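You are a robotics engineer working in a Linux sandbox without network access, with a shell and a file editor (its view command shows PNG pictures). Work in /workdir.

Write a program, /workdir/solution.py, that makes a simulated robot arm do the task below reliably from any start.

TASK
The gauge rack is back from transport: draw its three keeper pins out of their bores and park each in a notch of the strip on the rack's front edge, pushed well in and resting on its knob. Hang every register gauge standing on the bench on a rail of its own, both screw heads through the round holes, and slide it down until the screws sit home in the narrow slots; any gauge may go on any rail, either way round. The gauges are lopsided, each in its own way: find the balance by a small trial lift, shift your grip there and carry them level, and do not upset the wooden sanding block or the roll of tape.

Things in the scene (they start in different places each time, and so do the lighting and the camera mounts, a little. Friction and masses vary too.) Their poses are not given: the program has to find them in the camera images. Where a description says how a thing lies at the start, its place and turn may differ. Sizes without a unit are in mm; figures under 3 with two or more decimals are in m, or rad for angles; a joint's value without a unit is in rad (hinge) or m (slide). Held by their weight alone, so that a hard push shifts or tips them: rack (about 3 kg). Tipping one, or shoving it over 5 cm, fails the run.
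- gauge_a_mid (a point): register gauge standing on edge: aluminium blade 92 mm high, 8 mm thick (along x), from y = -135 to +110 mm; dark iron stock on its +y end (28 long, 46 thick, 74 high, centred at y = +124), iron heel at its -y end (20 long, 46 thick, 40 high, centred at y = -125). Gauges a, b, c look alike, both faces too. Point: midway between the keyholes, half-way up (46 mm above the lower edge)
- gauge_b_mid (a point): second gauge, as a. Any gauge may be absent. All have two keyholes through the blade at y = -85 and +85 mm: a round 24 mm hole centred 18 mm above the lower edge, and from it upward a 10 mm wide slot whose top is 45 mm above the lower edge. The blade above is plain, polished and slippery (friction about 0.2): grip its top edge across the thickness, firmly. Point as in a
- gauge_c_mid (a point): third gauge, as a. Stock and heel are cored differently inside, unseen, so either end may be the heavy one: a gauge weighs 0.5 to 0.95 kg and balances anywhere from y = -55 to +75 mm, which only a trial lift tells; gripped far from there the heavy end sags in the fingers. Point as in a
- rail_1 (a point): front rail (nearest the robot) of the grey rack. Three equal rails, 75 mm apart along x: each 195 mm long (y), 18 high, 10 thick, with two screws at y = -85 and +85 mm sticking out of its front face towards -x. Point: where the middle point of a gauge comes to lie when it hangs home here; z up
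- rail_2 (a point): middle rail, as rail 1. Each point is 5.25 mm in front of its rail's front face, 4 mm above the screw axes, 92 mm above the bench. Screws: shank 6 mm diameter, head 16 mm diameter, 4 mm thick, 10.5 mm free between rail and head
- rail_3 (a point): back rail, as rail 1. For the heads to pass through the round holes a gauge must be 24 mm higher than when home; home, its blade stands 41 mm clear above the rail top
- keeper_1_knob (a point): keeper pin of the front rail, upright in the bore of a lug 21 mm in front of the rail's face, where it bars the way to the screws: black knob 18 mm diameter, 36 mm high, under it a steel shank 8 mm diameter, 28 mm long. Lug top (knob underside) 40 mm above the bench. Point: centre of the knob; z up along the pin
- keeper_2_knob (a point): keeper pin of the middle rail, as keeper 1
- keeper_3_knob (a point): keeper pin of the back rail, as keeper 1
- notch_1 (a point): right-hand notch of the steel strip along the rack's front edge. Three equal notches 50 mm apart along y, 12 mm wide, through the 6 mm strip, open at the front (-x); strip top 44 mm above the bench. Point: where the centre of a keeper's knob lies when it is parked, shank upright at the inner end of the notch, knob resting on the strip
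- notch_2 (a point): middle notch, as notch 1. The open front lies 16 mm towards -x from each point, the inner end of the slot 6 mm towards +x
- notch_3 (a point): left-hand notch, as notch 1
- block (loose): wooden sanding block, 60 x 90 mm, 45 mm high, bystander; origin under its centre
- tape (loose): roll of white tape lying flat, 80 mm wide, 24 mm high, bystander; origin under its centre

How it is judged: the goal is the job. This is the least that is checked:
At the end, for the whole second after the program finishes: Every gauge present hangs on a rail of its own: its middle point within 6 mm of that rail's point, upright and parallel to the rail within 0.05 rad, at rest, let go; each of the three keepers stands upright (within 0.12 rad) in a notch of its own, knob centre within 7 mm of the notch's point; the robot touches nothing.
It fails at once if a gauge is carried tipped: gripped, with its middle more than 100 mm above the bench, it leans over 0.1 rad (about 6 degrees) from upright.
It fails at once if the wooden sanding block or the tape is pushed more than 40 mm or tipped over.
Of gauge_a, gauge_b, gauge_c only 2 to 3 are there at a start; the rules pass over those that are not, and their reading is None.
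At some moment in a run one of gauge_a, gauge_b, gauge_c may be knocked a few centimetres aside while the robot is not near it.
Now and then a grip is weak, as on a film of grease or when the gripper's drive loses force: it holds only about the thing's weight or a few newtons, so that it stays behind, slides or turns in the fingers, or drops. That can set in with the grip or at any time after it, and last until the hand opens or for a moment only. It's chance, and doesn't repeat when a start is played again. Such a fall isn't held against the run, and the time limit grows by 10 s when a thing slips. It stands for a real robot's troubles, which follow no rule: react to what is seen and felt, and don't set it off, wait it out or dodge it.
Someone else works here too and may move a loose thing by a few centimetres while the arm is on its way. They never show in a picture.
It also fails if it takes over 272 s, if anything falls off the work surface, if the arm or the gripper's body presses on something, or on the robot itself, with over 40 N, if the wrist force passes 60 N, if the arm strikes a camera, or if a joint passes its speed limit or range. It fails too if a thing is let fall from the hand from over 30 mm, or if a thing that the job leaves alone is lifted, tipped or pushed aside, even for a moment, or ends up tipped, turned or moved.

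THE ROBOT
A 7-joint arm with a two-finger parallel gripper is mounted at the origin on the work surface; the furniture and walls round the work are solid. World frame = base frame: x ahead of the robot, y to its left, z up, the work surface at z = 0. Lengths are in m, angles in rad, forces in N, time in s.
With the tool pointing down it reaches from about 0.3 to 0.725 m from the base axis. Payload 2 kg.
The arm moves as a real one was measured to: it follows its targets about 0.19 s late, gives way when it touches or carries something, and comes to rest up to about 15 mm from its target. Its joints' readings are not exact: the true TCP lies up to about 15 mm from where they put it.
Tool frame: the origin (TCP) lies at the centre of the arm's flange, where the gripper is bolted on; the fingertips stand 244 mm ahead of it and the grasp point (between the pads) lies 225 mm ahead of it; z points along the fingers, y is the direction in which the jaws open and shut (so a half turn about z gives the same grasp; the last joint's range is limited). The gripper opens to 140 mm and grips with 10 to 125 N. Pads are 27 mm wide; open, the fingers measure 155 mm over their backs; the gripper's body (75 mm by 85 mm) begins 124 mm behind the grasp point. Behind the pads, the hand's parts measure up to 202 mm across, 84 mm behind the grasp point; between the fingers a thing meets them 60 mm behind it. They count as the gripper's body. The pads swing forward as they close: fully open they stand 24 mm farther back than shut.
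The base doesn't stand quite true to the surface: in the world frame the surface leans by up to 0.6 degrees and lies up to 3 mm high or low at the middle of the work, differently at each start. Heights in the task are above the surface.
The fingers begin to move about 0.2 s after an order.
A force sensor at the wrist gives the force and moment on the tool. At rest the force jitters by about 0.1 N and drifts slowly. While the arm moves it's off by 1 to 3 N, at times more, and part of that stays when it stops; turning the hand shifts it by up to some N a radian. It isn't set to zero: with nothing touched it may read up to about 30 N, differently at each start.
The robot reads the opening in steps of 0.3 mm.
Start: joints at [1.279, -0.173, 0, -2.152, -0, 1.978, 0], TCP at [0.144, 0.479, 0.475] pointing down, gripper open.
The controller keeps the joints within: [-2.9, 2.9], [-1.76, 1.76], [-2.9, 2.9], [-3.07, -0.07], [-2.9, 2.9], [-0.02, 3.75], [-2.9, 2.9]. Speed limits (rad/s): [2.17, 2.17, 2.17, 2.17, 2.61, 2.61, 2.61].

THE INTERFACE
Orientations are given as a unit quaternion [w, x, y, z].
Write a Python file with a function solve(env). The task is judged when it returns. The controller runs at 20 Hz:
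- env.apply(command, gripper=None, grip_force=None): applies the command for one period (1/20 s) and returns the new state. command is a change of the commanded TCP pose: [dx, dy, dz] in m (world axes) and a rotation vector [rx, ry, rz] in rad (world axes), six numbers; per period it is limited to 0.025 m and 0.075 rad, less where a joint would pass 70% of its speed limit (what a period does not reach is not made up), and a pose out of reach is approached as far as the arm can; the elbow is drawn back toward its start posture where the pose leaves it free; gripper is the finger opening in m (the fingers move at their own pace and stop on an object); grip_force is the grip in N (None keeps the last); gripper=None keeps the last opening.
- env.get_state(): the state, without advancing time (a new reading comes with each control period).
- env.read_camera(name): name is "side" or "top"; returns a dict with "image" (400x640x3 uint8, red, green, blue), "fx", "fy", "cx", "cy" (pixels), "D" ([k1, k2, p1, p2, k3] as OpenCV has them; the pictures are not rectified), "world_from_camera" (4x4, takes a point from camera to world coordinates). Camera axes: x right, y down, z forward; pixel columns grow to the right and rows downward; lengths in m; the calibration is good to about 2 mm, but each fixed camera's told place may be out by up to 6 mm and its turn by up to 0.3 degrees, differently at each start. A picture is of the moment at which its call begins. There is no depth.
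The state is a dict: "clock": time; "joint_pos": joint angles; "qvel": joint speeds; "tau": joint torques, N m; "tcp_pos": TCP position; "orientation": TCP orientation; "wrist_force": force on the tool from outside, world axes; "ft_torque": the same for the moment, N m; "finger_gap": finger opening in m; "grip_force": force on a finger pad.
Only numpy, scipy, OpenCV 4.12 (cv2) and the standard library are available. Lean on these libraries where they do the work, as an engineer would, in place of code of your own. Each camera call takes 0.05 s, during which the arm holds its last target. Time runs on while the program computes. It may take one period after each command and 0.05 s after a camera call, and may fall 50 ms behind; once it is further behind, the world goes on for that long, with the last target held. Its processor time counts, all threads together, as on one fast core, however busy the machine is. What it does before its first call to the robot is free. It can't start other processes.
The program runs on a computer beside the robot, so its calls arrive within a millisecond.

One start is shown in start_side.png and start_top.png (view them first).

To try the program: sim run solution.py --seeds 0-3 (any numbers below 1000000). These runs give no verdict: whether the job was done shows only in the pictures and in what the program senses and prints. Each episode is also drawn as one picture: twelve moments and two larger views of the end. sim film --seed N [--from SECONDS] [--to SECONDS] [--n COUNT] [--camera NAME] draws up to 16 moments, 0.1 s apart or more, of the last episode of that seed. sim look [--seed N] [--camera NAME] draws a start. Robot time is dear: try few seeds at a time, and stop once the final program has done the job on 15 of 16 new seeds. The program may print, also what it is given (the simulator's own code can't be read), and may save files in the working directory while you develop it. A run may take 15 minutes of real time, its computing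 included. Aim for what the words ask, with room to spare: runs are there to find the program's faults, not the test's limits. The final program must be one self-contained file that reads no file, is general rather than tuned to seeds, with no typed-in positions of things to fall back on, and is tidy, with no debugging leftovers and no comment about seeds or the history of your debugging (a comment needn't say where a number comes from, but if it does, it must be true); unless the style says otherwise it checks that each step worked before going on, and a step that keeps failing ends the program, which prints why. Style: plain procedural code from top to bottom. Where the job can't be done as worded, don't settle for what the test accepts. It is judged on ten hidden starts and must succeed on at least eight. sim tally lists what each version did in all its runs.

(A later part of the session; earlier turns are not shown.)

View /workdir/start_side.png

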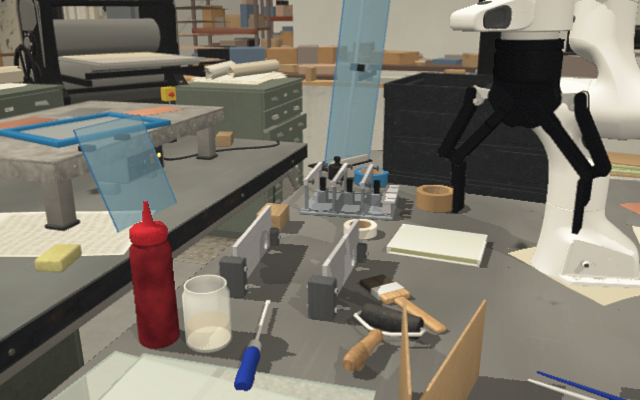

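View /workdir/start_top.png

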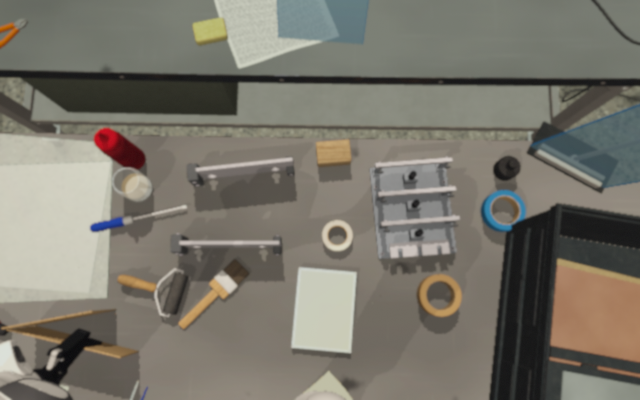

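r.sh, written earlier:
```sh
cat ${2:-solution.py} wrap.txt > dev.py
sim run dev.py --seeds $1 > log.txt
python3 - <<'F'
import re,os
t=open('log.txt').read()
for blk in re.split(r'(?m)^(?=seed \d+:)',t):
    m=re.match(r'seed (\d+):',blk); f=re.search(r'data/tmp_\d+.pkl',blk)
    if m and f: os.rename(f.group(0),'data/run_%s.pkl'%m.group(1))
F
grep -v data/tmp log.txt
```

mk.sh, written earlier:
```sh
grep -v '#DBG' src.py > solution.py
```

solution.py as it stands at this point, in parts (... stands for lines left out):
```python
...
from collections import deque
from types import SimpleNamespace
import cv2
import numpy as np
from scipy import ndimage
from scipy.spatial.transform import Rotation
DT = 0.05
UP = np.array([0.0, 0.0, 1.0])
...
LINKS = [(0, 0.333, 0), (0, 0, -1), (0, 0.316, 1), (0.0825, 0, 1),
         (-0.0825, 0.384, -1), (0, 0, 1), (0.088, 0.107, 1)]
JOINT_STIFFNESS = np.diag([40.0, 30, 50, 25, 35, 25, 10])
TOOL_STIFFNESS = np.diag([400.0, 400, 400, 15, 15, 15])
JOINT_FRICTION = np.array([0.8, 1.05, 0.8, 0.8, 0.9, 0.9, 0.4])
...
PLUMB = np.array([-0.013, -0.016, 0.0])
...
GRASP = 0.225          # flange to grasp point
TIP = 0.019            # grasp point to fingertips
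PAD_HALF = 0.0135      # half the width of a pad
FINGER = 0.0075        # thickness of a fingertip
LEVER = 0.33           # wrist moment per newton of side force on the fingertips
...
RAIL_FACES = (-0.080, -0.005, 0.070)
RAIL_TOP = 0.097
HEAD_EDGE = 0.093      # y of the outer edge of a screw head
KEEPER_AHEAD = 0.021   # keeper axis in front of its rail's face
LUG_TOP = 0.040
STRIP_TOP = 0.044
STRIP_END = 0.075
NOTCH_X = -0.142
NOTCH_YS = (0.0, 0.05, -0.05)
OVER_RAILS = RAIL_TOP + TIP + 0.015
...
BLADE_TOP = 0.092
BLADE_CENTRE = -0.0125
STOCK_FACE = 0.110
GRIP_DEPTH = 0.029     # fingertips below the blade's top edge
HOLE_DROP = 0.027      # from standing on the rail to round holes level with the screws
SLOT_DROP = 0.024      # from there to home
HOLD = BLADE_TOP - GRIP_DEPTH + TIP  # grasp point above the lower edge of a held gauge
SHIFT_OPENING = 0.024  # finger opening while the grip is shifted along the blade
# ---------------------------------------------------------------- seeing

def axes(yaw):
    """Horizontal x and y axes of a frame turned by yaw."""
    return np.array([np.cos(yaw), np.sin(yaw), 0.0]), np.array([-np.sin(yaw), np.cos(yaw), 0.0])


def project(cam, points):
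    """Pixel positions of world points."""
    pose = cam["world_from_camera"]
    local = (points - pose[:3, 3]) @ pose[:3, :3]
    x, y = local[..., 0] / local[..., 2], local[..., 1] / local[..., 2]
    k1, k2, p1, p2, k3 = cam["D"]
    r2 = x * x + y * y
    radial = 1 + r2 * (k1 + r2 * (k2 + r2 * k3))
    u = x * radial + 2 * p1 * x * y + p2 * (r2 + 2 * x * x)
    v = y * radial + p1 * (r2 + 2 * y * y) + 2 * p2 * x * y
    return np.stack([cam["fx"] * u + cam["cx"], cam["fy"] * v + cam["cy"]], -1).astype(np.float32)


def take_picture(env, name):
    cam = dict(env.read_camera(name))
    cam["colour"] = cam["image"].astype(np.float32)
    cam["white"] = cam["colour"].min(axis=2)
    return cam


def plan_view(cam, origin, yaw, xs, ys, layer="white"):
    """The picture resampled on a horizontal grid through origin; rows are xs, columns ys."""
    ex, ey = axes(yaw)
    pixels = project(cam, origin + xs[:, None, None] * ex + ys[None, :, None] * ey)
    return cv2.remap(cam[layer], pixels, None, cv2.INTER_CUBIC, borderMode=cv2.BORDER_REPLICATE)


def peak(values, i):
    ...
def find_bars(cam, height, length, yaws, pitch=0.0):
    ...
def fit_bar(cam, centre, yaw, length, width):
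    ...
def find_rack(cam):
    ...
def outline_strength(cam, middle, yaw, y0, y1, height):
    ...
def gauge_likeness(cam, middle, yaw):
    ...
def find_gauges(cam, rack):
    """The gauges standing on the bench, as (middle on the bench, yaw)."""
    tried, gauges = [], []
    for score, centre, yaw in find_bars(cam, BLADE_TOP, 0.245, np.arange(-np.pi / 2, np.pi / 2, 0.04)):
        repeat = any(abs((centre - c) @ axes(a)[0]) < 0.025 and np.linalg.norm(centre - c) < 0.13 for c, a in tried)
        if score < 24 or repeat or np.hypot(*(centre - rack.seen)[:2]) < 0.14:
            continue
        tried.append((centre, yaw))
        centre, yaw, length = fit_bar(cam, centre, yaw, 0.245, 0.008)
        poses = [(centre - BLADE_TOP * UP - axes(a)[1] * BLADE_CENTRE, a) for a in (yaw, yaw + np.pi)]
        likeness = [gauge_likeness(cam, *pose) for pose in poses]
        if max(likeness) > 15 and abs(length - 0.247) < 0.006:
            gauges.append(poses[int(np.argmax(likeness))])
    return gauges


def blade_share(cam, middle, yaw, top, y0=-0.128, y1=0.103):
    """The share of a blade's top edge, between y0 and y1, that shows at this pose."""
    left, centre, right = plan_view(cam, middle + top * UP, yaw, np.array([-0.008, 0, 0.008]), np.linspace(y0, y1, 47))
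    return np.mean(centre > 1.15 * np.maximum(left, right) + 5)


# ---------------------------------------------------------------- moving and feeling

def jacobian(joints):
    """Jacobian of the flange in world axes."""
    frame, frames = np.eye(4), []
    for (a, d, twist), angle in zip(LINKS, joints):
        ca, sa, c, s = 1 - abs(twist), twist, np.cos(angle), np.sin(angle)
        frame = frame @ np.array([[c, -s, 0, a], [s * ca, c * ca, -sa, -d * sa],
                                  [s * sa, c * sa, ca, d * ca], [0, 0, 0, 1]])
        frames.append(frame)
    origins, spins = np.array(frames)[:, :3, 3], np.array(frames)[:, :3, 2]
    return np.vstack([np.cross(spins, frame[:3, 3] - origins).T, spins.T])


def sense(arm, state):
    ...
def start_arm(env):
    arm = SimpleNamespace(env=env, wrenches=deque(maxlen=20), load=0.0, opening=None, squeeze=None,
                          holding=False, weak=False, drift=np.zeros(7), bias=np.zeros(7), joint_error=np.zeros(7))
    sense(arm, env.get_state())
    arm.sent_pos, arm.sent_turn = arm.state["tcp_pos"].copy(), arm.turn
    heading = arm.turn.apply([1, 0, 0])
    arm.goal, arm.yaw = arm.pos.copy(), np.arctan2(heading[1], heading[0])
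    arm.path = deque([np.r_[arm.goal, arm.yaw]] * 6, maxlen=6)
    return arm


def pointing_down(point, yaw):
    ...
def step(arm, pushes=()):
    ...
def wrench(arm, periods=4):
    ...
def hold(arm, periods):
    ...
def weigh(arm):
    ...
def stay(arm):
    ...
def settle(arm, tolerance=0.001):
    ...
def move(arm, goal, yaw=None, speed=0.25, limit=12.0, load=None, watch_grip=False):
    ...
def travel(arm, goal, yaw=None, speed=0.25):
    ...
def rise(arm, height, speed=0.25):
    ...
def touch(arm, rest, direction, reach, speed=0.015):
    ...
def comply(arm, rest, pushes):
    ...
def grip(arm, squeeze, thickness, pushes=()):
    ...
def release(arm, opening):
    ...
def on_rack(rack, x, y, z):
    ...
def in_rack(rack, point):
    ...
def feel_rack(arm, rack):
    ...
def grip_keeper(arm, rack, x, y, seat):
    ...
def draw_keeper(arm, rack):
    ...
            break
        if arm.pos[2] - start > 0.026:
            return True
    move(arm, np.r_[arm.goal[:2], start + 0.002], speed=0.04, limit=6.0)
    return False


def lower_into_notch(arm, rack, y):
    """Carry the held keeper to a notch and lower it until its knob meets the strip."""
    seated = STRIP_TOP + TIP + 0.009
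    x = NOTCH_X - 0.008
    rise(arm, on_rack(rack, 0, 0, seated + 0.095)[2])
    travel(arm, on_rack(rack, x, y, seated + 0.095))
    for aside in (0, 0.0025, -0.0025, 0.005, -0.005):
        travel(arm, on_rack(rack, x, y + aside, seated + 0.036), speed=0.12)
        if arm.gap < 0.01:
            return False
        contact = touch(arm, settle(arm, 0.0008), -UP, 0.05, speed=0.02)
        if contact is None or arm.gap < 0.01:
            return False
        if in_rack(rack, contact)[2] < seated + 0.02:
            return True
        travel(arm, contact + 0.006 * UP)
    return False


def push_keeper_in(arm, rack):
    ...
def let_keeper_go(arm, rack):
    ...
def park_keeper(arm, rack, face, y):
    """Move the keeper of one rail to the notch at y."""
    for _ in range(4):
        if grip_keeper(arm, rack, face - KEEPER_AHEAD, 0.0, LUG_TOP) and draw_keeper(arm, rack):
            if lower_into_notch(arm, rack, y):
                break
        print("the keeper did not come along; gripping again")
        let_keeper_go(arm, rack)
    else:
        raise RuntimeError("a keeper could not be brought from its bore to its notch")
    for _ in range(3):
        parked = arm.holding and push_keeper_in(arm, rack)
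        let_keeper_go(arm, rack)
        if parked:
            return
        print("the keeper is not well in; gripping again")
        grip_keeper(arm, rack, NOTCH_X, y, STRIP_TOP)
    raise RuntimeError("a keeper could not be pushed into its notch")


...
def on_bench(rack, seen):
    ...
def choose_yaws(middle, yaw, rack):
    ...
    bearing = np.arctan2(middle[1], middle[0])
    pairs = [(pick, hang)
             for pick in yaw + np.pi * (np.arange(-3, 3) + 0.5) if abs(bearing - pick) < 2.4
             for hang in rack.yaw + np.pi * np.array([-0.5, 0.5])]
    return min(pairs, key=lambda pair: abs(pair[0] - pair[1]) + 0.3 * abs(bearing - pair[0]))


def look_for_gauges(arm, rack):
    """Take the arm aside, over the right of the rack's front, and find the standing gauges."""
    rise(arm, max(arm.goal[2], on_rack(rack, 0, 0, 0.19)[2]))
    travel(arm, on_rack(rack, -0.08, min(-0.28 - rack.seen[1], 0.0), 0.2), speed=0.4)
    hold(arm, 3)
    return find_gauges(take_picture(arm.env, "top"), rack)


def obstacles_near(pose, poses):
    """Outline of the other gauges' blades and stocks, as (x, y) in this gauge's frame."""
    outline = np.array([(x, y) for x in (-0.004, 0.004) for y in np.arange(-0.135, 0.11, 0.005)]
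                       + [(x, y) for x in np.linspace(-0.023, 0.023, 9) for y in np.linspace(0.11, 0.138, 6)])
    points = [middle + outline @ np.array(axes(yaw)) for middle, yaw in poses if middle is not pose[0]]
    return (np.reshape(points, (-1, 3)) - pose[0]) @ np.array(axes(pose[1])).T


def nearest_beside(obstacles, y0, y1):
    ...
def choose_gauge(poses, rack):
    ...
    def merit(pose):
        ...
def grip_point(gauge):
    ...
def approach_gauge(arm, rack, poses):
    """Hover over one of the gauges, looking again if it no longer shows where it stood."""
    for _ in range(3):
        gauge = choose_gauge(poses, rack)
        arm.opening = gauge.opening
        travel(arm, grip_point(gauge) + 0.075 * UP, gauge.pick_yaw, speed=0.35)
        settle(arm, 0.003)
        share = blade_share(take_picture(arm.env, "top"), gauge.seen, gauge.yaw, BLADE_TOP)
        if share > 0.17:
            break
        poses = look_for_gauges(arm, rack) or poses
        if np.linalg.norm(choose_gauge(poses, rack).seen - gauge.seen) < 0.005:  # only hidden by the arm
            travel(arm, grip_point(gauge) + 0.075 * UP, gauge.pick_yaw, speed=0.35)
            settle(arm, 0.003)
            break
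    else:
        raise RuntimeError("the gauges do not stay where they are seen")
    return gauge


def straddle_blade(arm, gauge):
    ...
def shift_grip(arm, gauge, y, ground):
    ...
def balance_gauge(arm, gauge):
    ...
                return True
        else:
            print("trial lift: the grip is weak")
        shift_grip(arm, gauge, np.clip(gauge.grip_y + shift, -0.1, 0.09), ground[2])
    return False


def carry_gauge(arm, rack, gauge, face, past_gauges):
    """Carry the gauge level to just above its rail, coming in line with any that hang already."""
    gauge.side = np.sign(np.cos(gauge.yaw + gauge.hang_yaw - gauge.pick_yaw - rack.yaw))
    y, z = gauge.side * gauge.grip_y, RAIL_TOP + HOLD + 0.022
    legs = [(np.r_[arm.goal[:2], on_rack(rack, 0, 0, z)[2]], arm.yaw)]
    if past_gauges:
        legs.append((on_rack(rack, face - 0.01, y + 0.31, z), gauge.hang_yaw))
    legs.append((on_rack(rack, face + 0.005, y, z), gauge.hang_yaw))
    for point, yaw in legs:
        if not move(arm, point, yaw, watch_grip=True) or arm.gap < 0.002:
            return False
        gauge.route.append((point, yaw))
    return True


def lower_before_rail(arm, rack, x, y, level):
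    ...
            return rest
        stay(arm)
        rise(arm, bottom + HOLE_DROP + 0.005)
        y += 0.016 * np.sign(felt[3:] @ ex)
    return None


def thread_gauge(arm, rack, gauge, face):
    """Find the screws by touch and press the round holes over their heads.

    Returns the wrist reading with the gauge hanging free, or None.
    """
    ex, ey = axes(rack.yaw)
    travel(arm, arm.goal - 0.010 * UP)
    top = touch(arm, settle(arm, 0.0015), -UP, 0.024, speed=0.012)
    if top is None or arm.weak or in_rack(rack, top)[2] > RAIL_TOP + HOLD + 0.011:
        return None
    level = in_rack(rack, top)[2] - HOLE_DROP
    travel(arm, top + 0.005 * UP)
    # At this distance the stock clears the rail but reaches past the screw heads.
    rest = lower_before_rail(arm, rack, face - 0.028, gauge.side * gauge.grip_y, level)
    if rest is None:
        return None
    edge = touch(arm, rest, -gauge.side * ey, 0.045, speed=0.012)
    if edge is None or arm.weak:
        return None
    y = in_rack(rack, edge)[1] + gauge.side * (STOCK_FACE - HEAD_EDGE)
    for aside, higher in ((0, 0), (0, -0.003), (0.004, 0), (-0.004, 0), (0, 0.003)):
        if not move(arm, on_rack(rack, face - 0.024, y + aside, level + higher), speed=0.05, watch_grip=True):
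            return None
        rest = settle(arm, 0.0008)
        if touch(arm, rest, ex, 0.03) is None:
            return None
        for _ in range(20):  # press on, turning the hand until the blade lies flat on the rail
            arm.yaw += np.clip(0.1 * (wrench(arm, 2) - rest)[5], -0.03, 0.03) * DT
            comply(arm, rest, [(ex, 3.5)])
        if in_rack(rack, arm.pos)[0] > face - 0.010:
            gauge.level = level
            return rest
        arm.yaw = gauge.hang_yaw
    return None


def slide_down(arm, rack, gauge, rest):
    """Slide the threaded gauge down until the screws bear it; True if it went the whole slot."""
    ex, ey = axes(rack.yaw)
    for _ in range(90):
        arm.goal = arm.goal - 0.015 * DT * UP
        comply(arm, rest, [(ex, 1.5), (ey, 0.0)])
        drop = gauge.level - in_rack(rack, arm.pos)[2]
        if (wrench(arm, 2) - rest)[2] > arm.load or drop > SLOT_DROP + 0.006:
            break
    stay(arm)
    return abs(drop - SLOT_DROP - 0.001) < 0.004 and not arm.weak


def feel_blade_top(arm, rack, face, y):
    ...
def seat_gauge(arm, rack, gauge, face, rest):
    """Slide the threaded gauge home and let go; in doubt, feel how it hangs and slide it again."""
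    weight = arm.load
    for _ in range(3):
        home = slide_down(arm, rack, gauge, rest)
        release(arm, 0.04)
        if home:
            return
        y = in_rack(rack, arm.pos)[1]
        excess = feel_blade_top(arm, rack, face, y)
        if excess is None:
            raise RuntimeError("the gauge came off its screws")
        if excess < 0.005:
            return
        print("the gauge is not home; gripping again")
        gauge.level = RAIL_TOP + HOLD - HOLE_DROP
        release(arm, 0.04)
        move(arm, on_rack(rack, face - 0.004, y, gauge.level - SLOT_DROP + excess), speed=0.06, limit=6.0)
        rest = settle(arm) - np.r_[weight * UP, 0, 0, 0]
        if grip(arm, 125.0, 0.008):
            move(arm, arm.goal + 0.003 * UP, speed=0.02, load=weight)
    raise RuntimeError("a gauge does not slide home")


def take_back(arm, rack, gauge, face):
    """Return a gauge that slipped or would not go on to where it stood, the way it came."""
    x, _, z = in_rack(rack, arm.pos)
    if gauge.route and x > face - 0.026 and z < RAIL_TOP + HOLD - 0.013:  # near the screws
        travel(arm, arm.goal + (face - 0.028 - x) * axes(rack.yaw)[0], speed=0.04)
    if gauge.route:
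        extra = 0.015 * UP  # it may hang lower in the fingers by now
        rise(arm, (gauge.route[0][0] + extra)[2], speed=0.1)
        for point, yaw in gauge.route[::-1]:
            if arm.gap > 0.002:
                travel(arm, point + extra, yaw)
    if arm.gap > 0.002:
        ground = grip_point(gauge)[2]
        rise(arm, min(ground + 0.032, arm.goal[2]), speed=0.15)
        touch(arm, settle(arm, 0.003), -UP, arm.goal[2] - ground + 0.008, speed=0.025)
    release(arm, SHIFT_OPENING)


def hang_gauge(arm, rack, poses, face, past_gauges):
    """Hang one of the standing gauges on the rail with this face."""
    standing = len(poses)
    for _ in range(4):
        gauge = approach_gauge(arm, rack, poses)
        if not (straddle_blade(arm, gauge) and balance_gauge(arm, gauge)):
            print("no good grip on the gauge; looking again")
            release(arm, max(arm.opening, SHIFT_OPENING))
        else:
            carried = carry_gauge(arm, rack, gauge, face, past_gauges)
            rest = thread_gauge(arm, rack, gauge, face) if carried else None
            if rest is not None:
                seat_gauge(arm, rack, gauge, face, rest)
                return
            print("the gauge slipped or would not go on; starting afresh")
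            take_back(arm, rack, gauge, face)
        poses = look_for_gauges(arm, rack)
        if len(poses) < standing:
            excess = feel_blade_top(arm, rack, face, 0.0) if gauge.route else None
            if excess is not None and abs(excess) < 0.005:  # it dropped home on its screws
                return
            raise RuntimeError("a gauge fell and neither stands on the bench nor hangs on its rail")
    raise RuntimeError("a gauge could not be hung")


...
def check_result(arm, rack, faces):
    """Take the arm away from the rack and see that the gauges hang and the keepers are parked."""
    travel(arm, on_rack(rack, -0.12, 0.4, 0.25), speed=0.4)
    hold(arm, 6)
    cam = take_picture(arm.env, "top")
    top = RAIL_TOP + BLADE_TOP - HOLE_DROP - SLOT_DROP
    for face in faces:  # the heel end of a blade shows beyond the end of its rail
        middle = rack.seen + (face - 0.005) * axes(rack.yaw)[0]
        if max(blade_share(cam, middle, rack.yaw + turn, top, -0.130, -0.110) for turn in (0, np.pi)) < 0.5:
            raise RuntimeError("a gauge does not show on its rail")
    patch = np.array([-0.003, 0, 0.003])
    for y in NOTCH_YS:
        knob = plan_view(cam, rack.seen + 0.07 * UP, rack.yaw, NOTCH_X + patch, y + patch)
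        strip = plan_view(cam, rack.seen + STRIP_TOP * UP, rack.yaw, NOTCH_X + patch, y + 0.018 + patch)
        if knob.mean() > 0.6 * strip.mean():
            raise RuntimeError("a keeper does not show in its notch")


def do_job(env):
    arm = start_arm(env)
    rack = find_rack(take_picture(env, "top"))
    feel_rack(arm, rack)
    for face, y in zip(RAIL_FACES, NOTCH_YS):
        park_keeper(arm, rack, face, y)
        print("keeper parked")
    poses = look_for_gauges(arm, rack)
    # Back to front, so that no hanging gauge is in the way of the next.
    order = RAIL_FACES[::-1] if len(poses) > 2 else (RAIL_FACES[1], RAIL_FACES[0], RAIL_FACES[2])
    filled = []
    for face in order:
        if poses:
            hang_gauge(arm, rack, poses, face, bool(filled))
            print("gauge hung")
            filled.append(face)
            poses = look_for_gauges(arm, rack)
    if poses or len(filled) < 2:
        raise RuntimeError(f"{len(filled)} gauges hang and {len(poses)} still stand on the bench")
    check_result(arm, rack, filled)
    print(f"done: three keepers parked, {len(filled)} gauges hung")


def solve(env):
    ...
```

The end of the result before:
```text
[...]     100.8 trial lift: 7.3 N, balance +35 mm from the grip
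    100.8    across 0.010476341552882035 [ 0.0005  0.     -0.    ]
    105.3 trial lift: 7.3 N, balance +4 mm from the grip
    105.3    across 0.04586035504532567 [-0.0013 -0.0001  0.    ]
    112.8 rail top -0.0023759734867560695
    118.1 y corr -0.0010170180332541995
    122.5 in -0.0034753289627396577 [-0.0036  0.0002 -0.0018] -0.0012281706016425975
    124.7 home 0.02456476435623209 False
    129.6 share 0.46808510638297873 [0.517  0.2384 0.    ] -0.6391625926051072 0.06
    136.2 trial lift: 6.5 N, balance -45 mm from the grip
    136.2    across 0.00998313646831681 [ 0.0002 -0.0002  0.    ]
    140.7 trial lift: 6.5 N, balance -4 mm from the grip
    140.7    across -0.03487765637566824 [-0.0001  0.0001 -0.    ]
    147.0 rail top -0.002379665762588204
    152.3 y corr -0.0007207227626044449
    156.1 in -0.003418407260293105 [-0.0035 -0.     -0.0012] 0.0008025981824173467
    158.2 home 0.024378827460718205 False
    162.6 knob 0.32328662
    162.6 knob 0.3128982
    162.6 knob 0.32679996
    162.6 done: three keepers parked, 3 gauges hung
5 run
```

```bash
cd /workdir; sed -i 's/knob.mean() > 0.6 \*/knob.mean() > 0.68 */' src.py
cat > inj.txt <<'E'

_s0=solve
def solve(env):
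    g=globals(); st=dict(weak=False,at=None); n={}
    def apply(c,o=None,f=None):
        if o and o>0.01: st['weak']=False
        if st['at'] and env.get_state()['clock']>st['at']: st['weak']=True; st['at']=None; print('INJECT weak')
        return env.apply(c,o,10. if st['weak'] else f)
    def hook(name,fn):
        o=g[name]
        def w(*a):
            n[name]=n.get(name,0)+1; fn(n[name],*a); return o(*a)
        g[name]=w
    def later(t): st['at']=env.get_state()['clock']+t
    def shift(gauge,d): gauge.grip_y+=d; gauge.middle=gauge.middle-d*axes(gauge.yaw)[1]
    if MODE==1:
        hook('lower_into_notch',lambda k,*a: k==2 and later(1.5))
        hook('carry_gauge',lambda k,arm,rack,gauge,*a: shift(gauge,{1:.03,3:-.035}.get(k,0)))
        hook('slide_down',lambda k,*a: k==2 and later(0))
    if MODE==2:
        def f(k,*a): g['HEAD_EDGE']=0.082 if k==1 else 0.093
        hook('thread_gauge',f)
        hook('carry_gauge',lambda k,*a: k==3 and later(1.8))
    _s0(SimpleNamespace(apply=apply,get_state=env.get_state,read_camera=env.read_camera))
E
(cat src.py; echo MODE=1; cat inj.txt) > t.py;  bash r.sh 10 t.py | grep -v -E "across|drawn|knob"; (cat src.py; echo MODE=2; cat inj.txt) > t.py;  bash r.sh 3 t.py | grep -v -E "across|knob|notch 0 .*False|end .*True False"
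```

```text
seed 10: ran (177.77 s, 0.62 s of it while the program computed)
  peaks (forces smoothed over 0.04 s; joint_speed as a share of its limit): {'wrist_N': 16.29, 'joint_speed': 0.49}; upsets: ['gauge_b knocked at 16.2 s']
  printed:
    14.3 rack felt [ 5.2 -9.5  4. ] mm from where it was seen
    23.7 notch 0 [ 0.0014 -0.0003  0.0002] False
    26.4 end [-0.1412 -0.0005  0.0724] True False
    27.4 keeper parked
    33.8 INJECT weak
    37.2 notch 0 [ 0.0017 -0.0003  0.0007] False
    39.9 end [-0.1409  0.0504  0.0729] True False
    40.8 keeper parked
    52.2 notch 0 [ 0.0011 -0.0006  0.001 ] False
    55.8 end [-0.1419 -0.0494  0.0732] True False
    56.8 keeper parked
    61.4 share 0.06382978723404255 [0.5351 0.1056 0.    ] 2.973139679551375 0.06
    72.3 trial lift: 6.4 N, balance -48 mm from the grip
    77.1 trial lift: 6.2 N, balance +2 mm from the grip
    82.4 rail top -0.001133705937525556
    84.1 landed [ 1.1684  0.6886  2.3029  0.6686 -0.1551  0.0214] [0.0432 0.0084 0.1745]
    90.0 y corr -0.030229001074927764
    94.0 in -0.0028798975761752804 [-0.0031 -0.0002 -0.0012] 0.001739136220245685
    96.1 home 0.024266156260905697 False
    96.5 gauge hung
    101.4 share 0.5319148936170213 [0.4319 0.2393 0.    ] -0.10026818807018041 0.06
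    104.6 aside [-0.0025  0.0002 -0.    ] -0.399147963897796
    107.9 trial lift: 7.0 N, balance +20 mm from the grip
    112.7 trial lift: 7.4 N, balance -3 mm from the grip
    119.1 rail top -0.0012748531930195234
    124.5 y corr -0.0018559986655177878
    128.3 in -0.0028484995633408497 [-0.0029 -0.0003 -0.0014] 0.004108981501478537
    128.3 INJECT weak
    130.4 home 0.0243949293026188 True
    135.7 blade top -0.000587492666306394
    135.7 gauge hung
    140.4 share 0.5531914893617021 [0.6478 0.2657 0.    ] -0.1957267761040286 0.06
    147.0 trial lift: 6.4 N, balance +38 mm from the grip
    151.5 trial lift: 6.4 N, balance -3 mm from the grip
    157.8 rail top -0.0009526917245050309
    160.0 landed [-0.8364  1.0746  5.4166  0.7643  0.1955  0.0673] [-0.1069  0.0133  0.1763]
    161.5 landed [-0.6367  1.9289  1.4211  0.7289 -0.0608  0.0173] [-0.1083  0.0306  0.1728]
    165.6 y corr 0.035987811375630736
    169.5 in -0.0027772367658775443 [-0.0028 -0.     -0.0012] 0.003919436881687721
    171.7 home 0.024252526042431305 False
    172.0 gauge hung
    176.3 done: three keepers parked, 3 gauges hung
1 run
seed 3: ran (84.81 s, 0.66 s of it while the program computed)
  peaks (forces smoothed over 0.04 s; joint_speed as a share of its limit): {'wrist_N': 7.85, 'joint_speed': 0.45}; upsets: ['gauge_a was moved 25 mm at 1.4 s', 'gauge_c knocked at 33.3 s']
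  printed:
    15.6 rack felt [ 3.3 -2.6 -1.5] mm from where it was seen
    28.8 keeper parked
    42.5 keeper parked
    57.6 keeper parked
    60.6 share 0.0 [ 0.4846 -0.1449  0.    ] 1.3198239298268304 0.06
    68.8 no good grip on the gauge; looking again
    72.7 share 0.0 [ 0.482 -0.142  0.   ] 1.3058754033478523 0.06
    81.0 no good grip on the gauge; looking again
    83.4 stopped: a gauge fell and neither stands on the bench nor hangs on its rail
seed 3 drawn, picture: /workdir/pics/film_49_3.png
1 run
```

```bash
cd /workdir; python3 - <<'E'
import pickle,cv2,numpy as np,glob
import solution as S
log,_=pickle.load(open('data/run_10.pkl','rb')); print([round(l['grip_force']) for l in log if 33<l['clock']<40][::5])
mk=lambda c:S.take_picture(type('E',(),{'read_camera':lambda n:c}),'top')
log,pics=pickle.load(open('data/run_3.pkl','rb'))
cam=mk(pics[1][2]); rack=S.find_rack(mk(pics[0][2])); im=cv2.resize(cam['image'][...,::-1],None,fx=2,fy=2)
for m,a in S.find_gauges(cam,rack):
    p=S.project(cam,m+.092*S.UP+np.outer([-.135,.11],S.axes(a)[1]))*2; cv2.line(im,tuple(p[0].astype(int)),tuple(p[1].astype(int)),(0,0,255)); print(m,a,S.gauge_likeness(cam,m,a))
cv2.imwrite('m0.png',im)
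E
```

View /workdir/m0.png

```text
[59, 59, 59, 59, 59, 59, 59, 59, 59, 59, 59, 59, 59, 59, 59, 59, 60, 60, 59, 59, 59, 59, 59, 59, 59, 59, 59, 60]
[0.41196181 0.24863473 0.        ] -0.044119792479043865 23.28363
[0.51422811 0.25557667 0.        ] 2.726976689532406 23.810123
[ 0.4845555  -0.14486301  0.        ] 1.3198239298268304 16.851265
```

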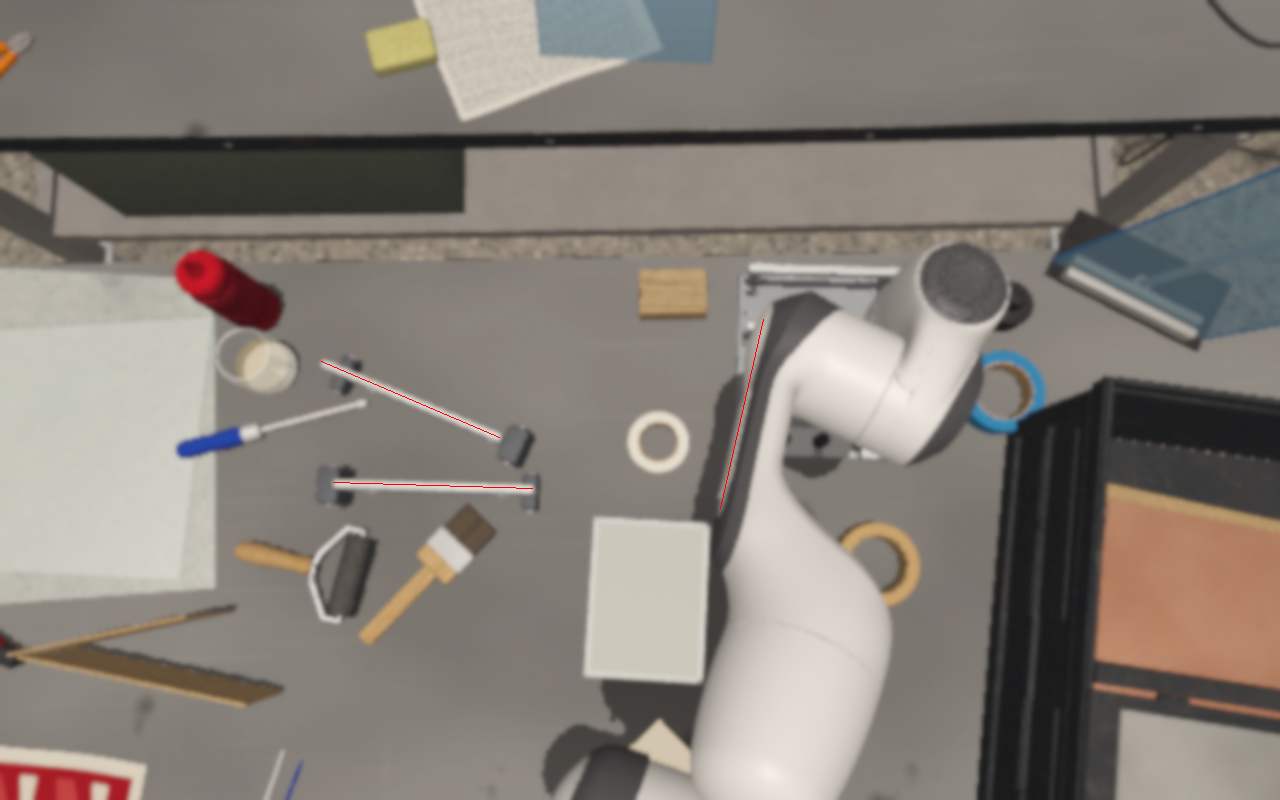

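```bash
cd /workdir; python3 - <<'E'
s=open('src.py').read()
def rep(a,b):
    global s
    assert s.count(a)==1,(s.count(a),a)
    s=s.replace(a,b)
def between(a,b,new):
    global s
    i=s.index(a); j=s.index(b,i) if b else len(s); s=s[:i]+new+s[j:]
between("def jacobian","def sense",'''def jacobian(joints):
    """Jacobian of the flange in world axes."""
    frames = link_frames(joints)
    origins, spins = frames[:, :3, 3], frames[:, :3, 2]
    return np.vstack([np.cross(spins, origins[-1] - origins).T, spins.T])


''')
rep('''def project(cam''','''def link_frames(joints):
    """World poses of the arm's links; the last is the flange."""
    frame, frames = np.eye(4), []
    for (a, d, twist), angle in zip(LINKS, joints):
        ca, sa, c, s = 1 - abs(twist), twist, np.cos(angle), np.sin(angle)
        frame = frame @ np.array([[c, -s, 0, a], [s * ca, c * ca, -sa, -d * sa],
                                  [s * sa, c * sa, ca, d * ca], [0, 0, 0, 1]])
        frames.append(frame)
    return np.array(frames)


def project(cam''')
between("def take_picture","def plan_view",'''def take_picture(env):
    """The top camera's picture and calibration, with the arm's joints at that moment."""
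    joints = env.get_state()["joint_pos"]
    cam = dict(env.read_camera("top"), joints=joints)
    cam["colour"] = cam["image"].astype(np.float32)
    cam["white"] = cam["colour"].min(axis=2)
    return cam


def behind_arm(cam, point):
    """Whether the line of sight to a point passes through or right beside the arm."""
    origins = link_frames(cam["joints"])[:, :3, 3]
    spine = np.linspace(origins[:-1], origins[1:], 8).reshape(-1, 3)
    eye = cam["world_from_camera"][:3, 3]
    sight = (point - eye) / np.linalg.norm(point - eye)
    return np.linalg.norm(np.cross(spine - eye, sight), axis=1).min() < 0.145


''')
s=s.replace('take_picture(arm.env, "top")','take_picture(arm.env)')
rep('''        if score < 24 or repeat or np.hypot(*(centre - rack.seen)[:2]) < 0.14:''','''        if score < 24 or repeat or np.hypot(*(centre - rack.seen)[:2]) < 0.14 or behind_arm(cam, centre):''')
rep('''    arm.path = deque(''','''    arm.start = arm.goal, arm.yaw
    arm.path = deque(''')
between("def look_for_gauges","def obstacles_near",'''def look_for_gauges(arm, rack, expected):
    """Take the arm aside and find the standing gauges; if too few show, look from the start pose."""
    rise(arm, max(arm.goal[2], on_rack(rack, 0, 0, 0.19)[2]))
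    travel(arm, on_rack(rack, -0.08, min(-0.28 - rack.seen[1], 0.0), 0.2), speed=0.4)
    hold(arm, 3)
    poses = find_gauges(take_picture(arm.env), rack)
    if len(poses) < expected:
        travel(arm, *arm.start, speed=0.4)
        hold(arm, 5)
        poses = find_gauges(take_picture(arm.env), rack)
    if len(poses) < expected:
        raise RuntimeError("a gauge neither hangs on a rail nor stands upright on the bench")
    return poses


''')
rep("look_for_gauges(arm, rack) or poses","look_for_gauges(arm, rack, len(poses))")
rep("    standing = len(poses)\n","")
between("        poses = look_for_gauges(arm, rack)\n        if len(poses) < standing",'    raise RuntimeError("a gauge could not be hung")','''        poses = look_for_gauges(arm, rack, len(poses))
''')
rep('''            take_back(arm, rack, gauge, face)
''','''            if carried and arm.gap < 0.002:  # it may have dropped home on its screws
                release(arm, SHIFT_OPENING)
                excess = feel_blade_top(arm, rack, face, 0.0)
                if excess is not None and abs(excess) < 0.005:
                    return
            else:
                take_back(arm, rack, gauge, face)
''')
rep('''    rack = find_rack(take_picture(env, "top"))
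''','''    cam = take_picture(env)
    rack = find_rack(cam)
    count = max(len(find_gauges(cam, rack)), 2)
''')
rep("    poses = look_for_gauges(arm, rack)\n    # Back","    poses = look_for_gauges(arm, rack, count)\n    # Back")
rep("            poses = look_for_gauges(arm, rack)\n    if poses or len(filled) < 2:\n        raise RuntimeError(f\"{len(filled)} gauges hang and {len(poses)} still stand on the bench\")",
    "            poses = look_for_gauges(arm, rack, len(poses) - 1)\n    if poses:\n        raise RuntimeError(\"a gauge still stands on the bench and no rail is free\")")
open('src.py','w').write(s)
E
bash mk.sh; cat > vt.py <<'E'
import pickle,cv2,numpy as np,glob
import solution as S
from types import SimpleNamespace as N
mk=lambda c,s:S.take_picture(N(read_camera=lambda n:c,get_state=lambda:s))
out=[]
for k in range(20):
    d=pickle.load(open(f'data/start_{k}.pkl','rb')); cam=mk(d['top'],d['s']); out.append(len(S.find_gauges(cam,S.find_rack(cam))))
print(out)
for f in sorted(glob.glob('data/run_*.pkl')):
    log,pics=pickle.load(open(f,'rb')); rack=S.find_rack(mk(pics[0][2],pics[0][1])); o=[]
    for n,s,c in pics:
        if n=='top' and (s['tcp_pos'][1]<-.2 or s['tcp_pos'][0]<.2):
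            cam=mk(c,s); G=S.find_gauges(cam,rack); o.append([round(float(S.gauge_likeness(cam,*g))) for g in G])
    print(f,o)
log,_=pickle.load(open('data/run_10.pkl','rb')); print([round(l['grip_force']) for l in log if 128<l['clock']<131][::2])
E
python3 vt.py
```

```text
[3, 3, 3, 2, 2, 3, 2, 2, 3, 3, 3, 3, 3, 3, 3, 2, 3, 3, 3, 3]
data/run_0.pkl [[23, 22, 24], [24, 22, 24], [24, 22]]
data/run_1.pkl [[19, 21, 21], [19, 21, 20], [21, 19, 19], [21, 19], [21, 20], [21]]
data/run_10.pkl [[19, 21, 19], [19, 21, 19], [19, 21, 18], [19, 21], [19], []]
data/run_11.pkl [[22, 22, 22], [21, 19, 21], [22, 21], [21]]
data/run_12.pkl [[25, 24, 24], [26, 23, 24], [25, 23], [23], []]
data/run_13.pkl [[22, 21, 20], [21, 21, 20], [22, 21], [21]]
data/run_14.pkl [[23, 24, 23], [22, 23, 23], [22, 23], [23]]
data/run_15.pkl [[21, 23], [22, 21], [21], []]
data/run_16.pkl [[26, 26, 23], [25, 25, 22], [25, 22], [25], []]
data/run_17.pkl [[22, 21, 20], [21, 20, 20], [20, 20], [20], []]
data/run_2.pkl [[22, 22, 21]]
data/run_3.pkl [[24, 25], [23, 24], [23, 24], [23, 24], [23, 24], [23, 24], [23, 24]]
data/run_4.pkl [[24, 24], [24, 24], [24, 24], [23]]
data/run_6.pkl [[23, 23], [21, 23], [21, 23], [21]]
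data/run_7.pkl [[22, 23], [20, 22], [21, 22], [22]]
data/run_8.pkl [[24, 26, 24], [24, 27, 24], [23, 27, 26], [24, 27], [27]]
data/run_9.pkl [[23, 25, 22], [21, 25, 22], [25, 22], [23, 22], [22], []]
[107, 107, 107, 107, 67, 68, 68, 68, 68, 68, 68, 68, 68, 68, 68, 68, 68, 68, 68, 68, 68, 68, 68, 68, 68, 107, 107, 0, 0, 0]
```

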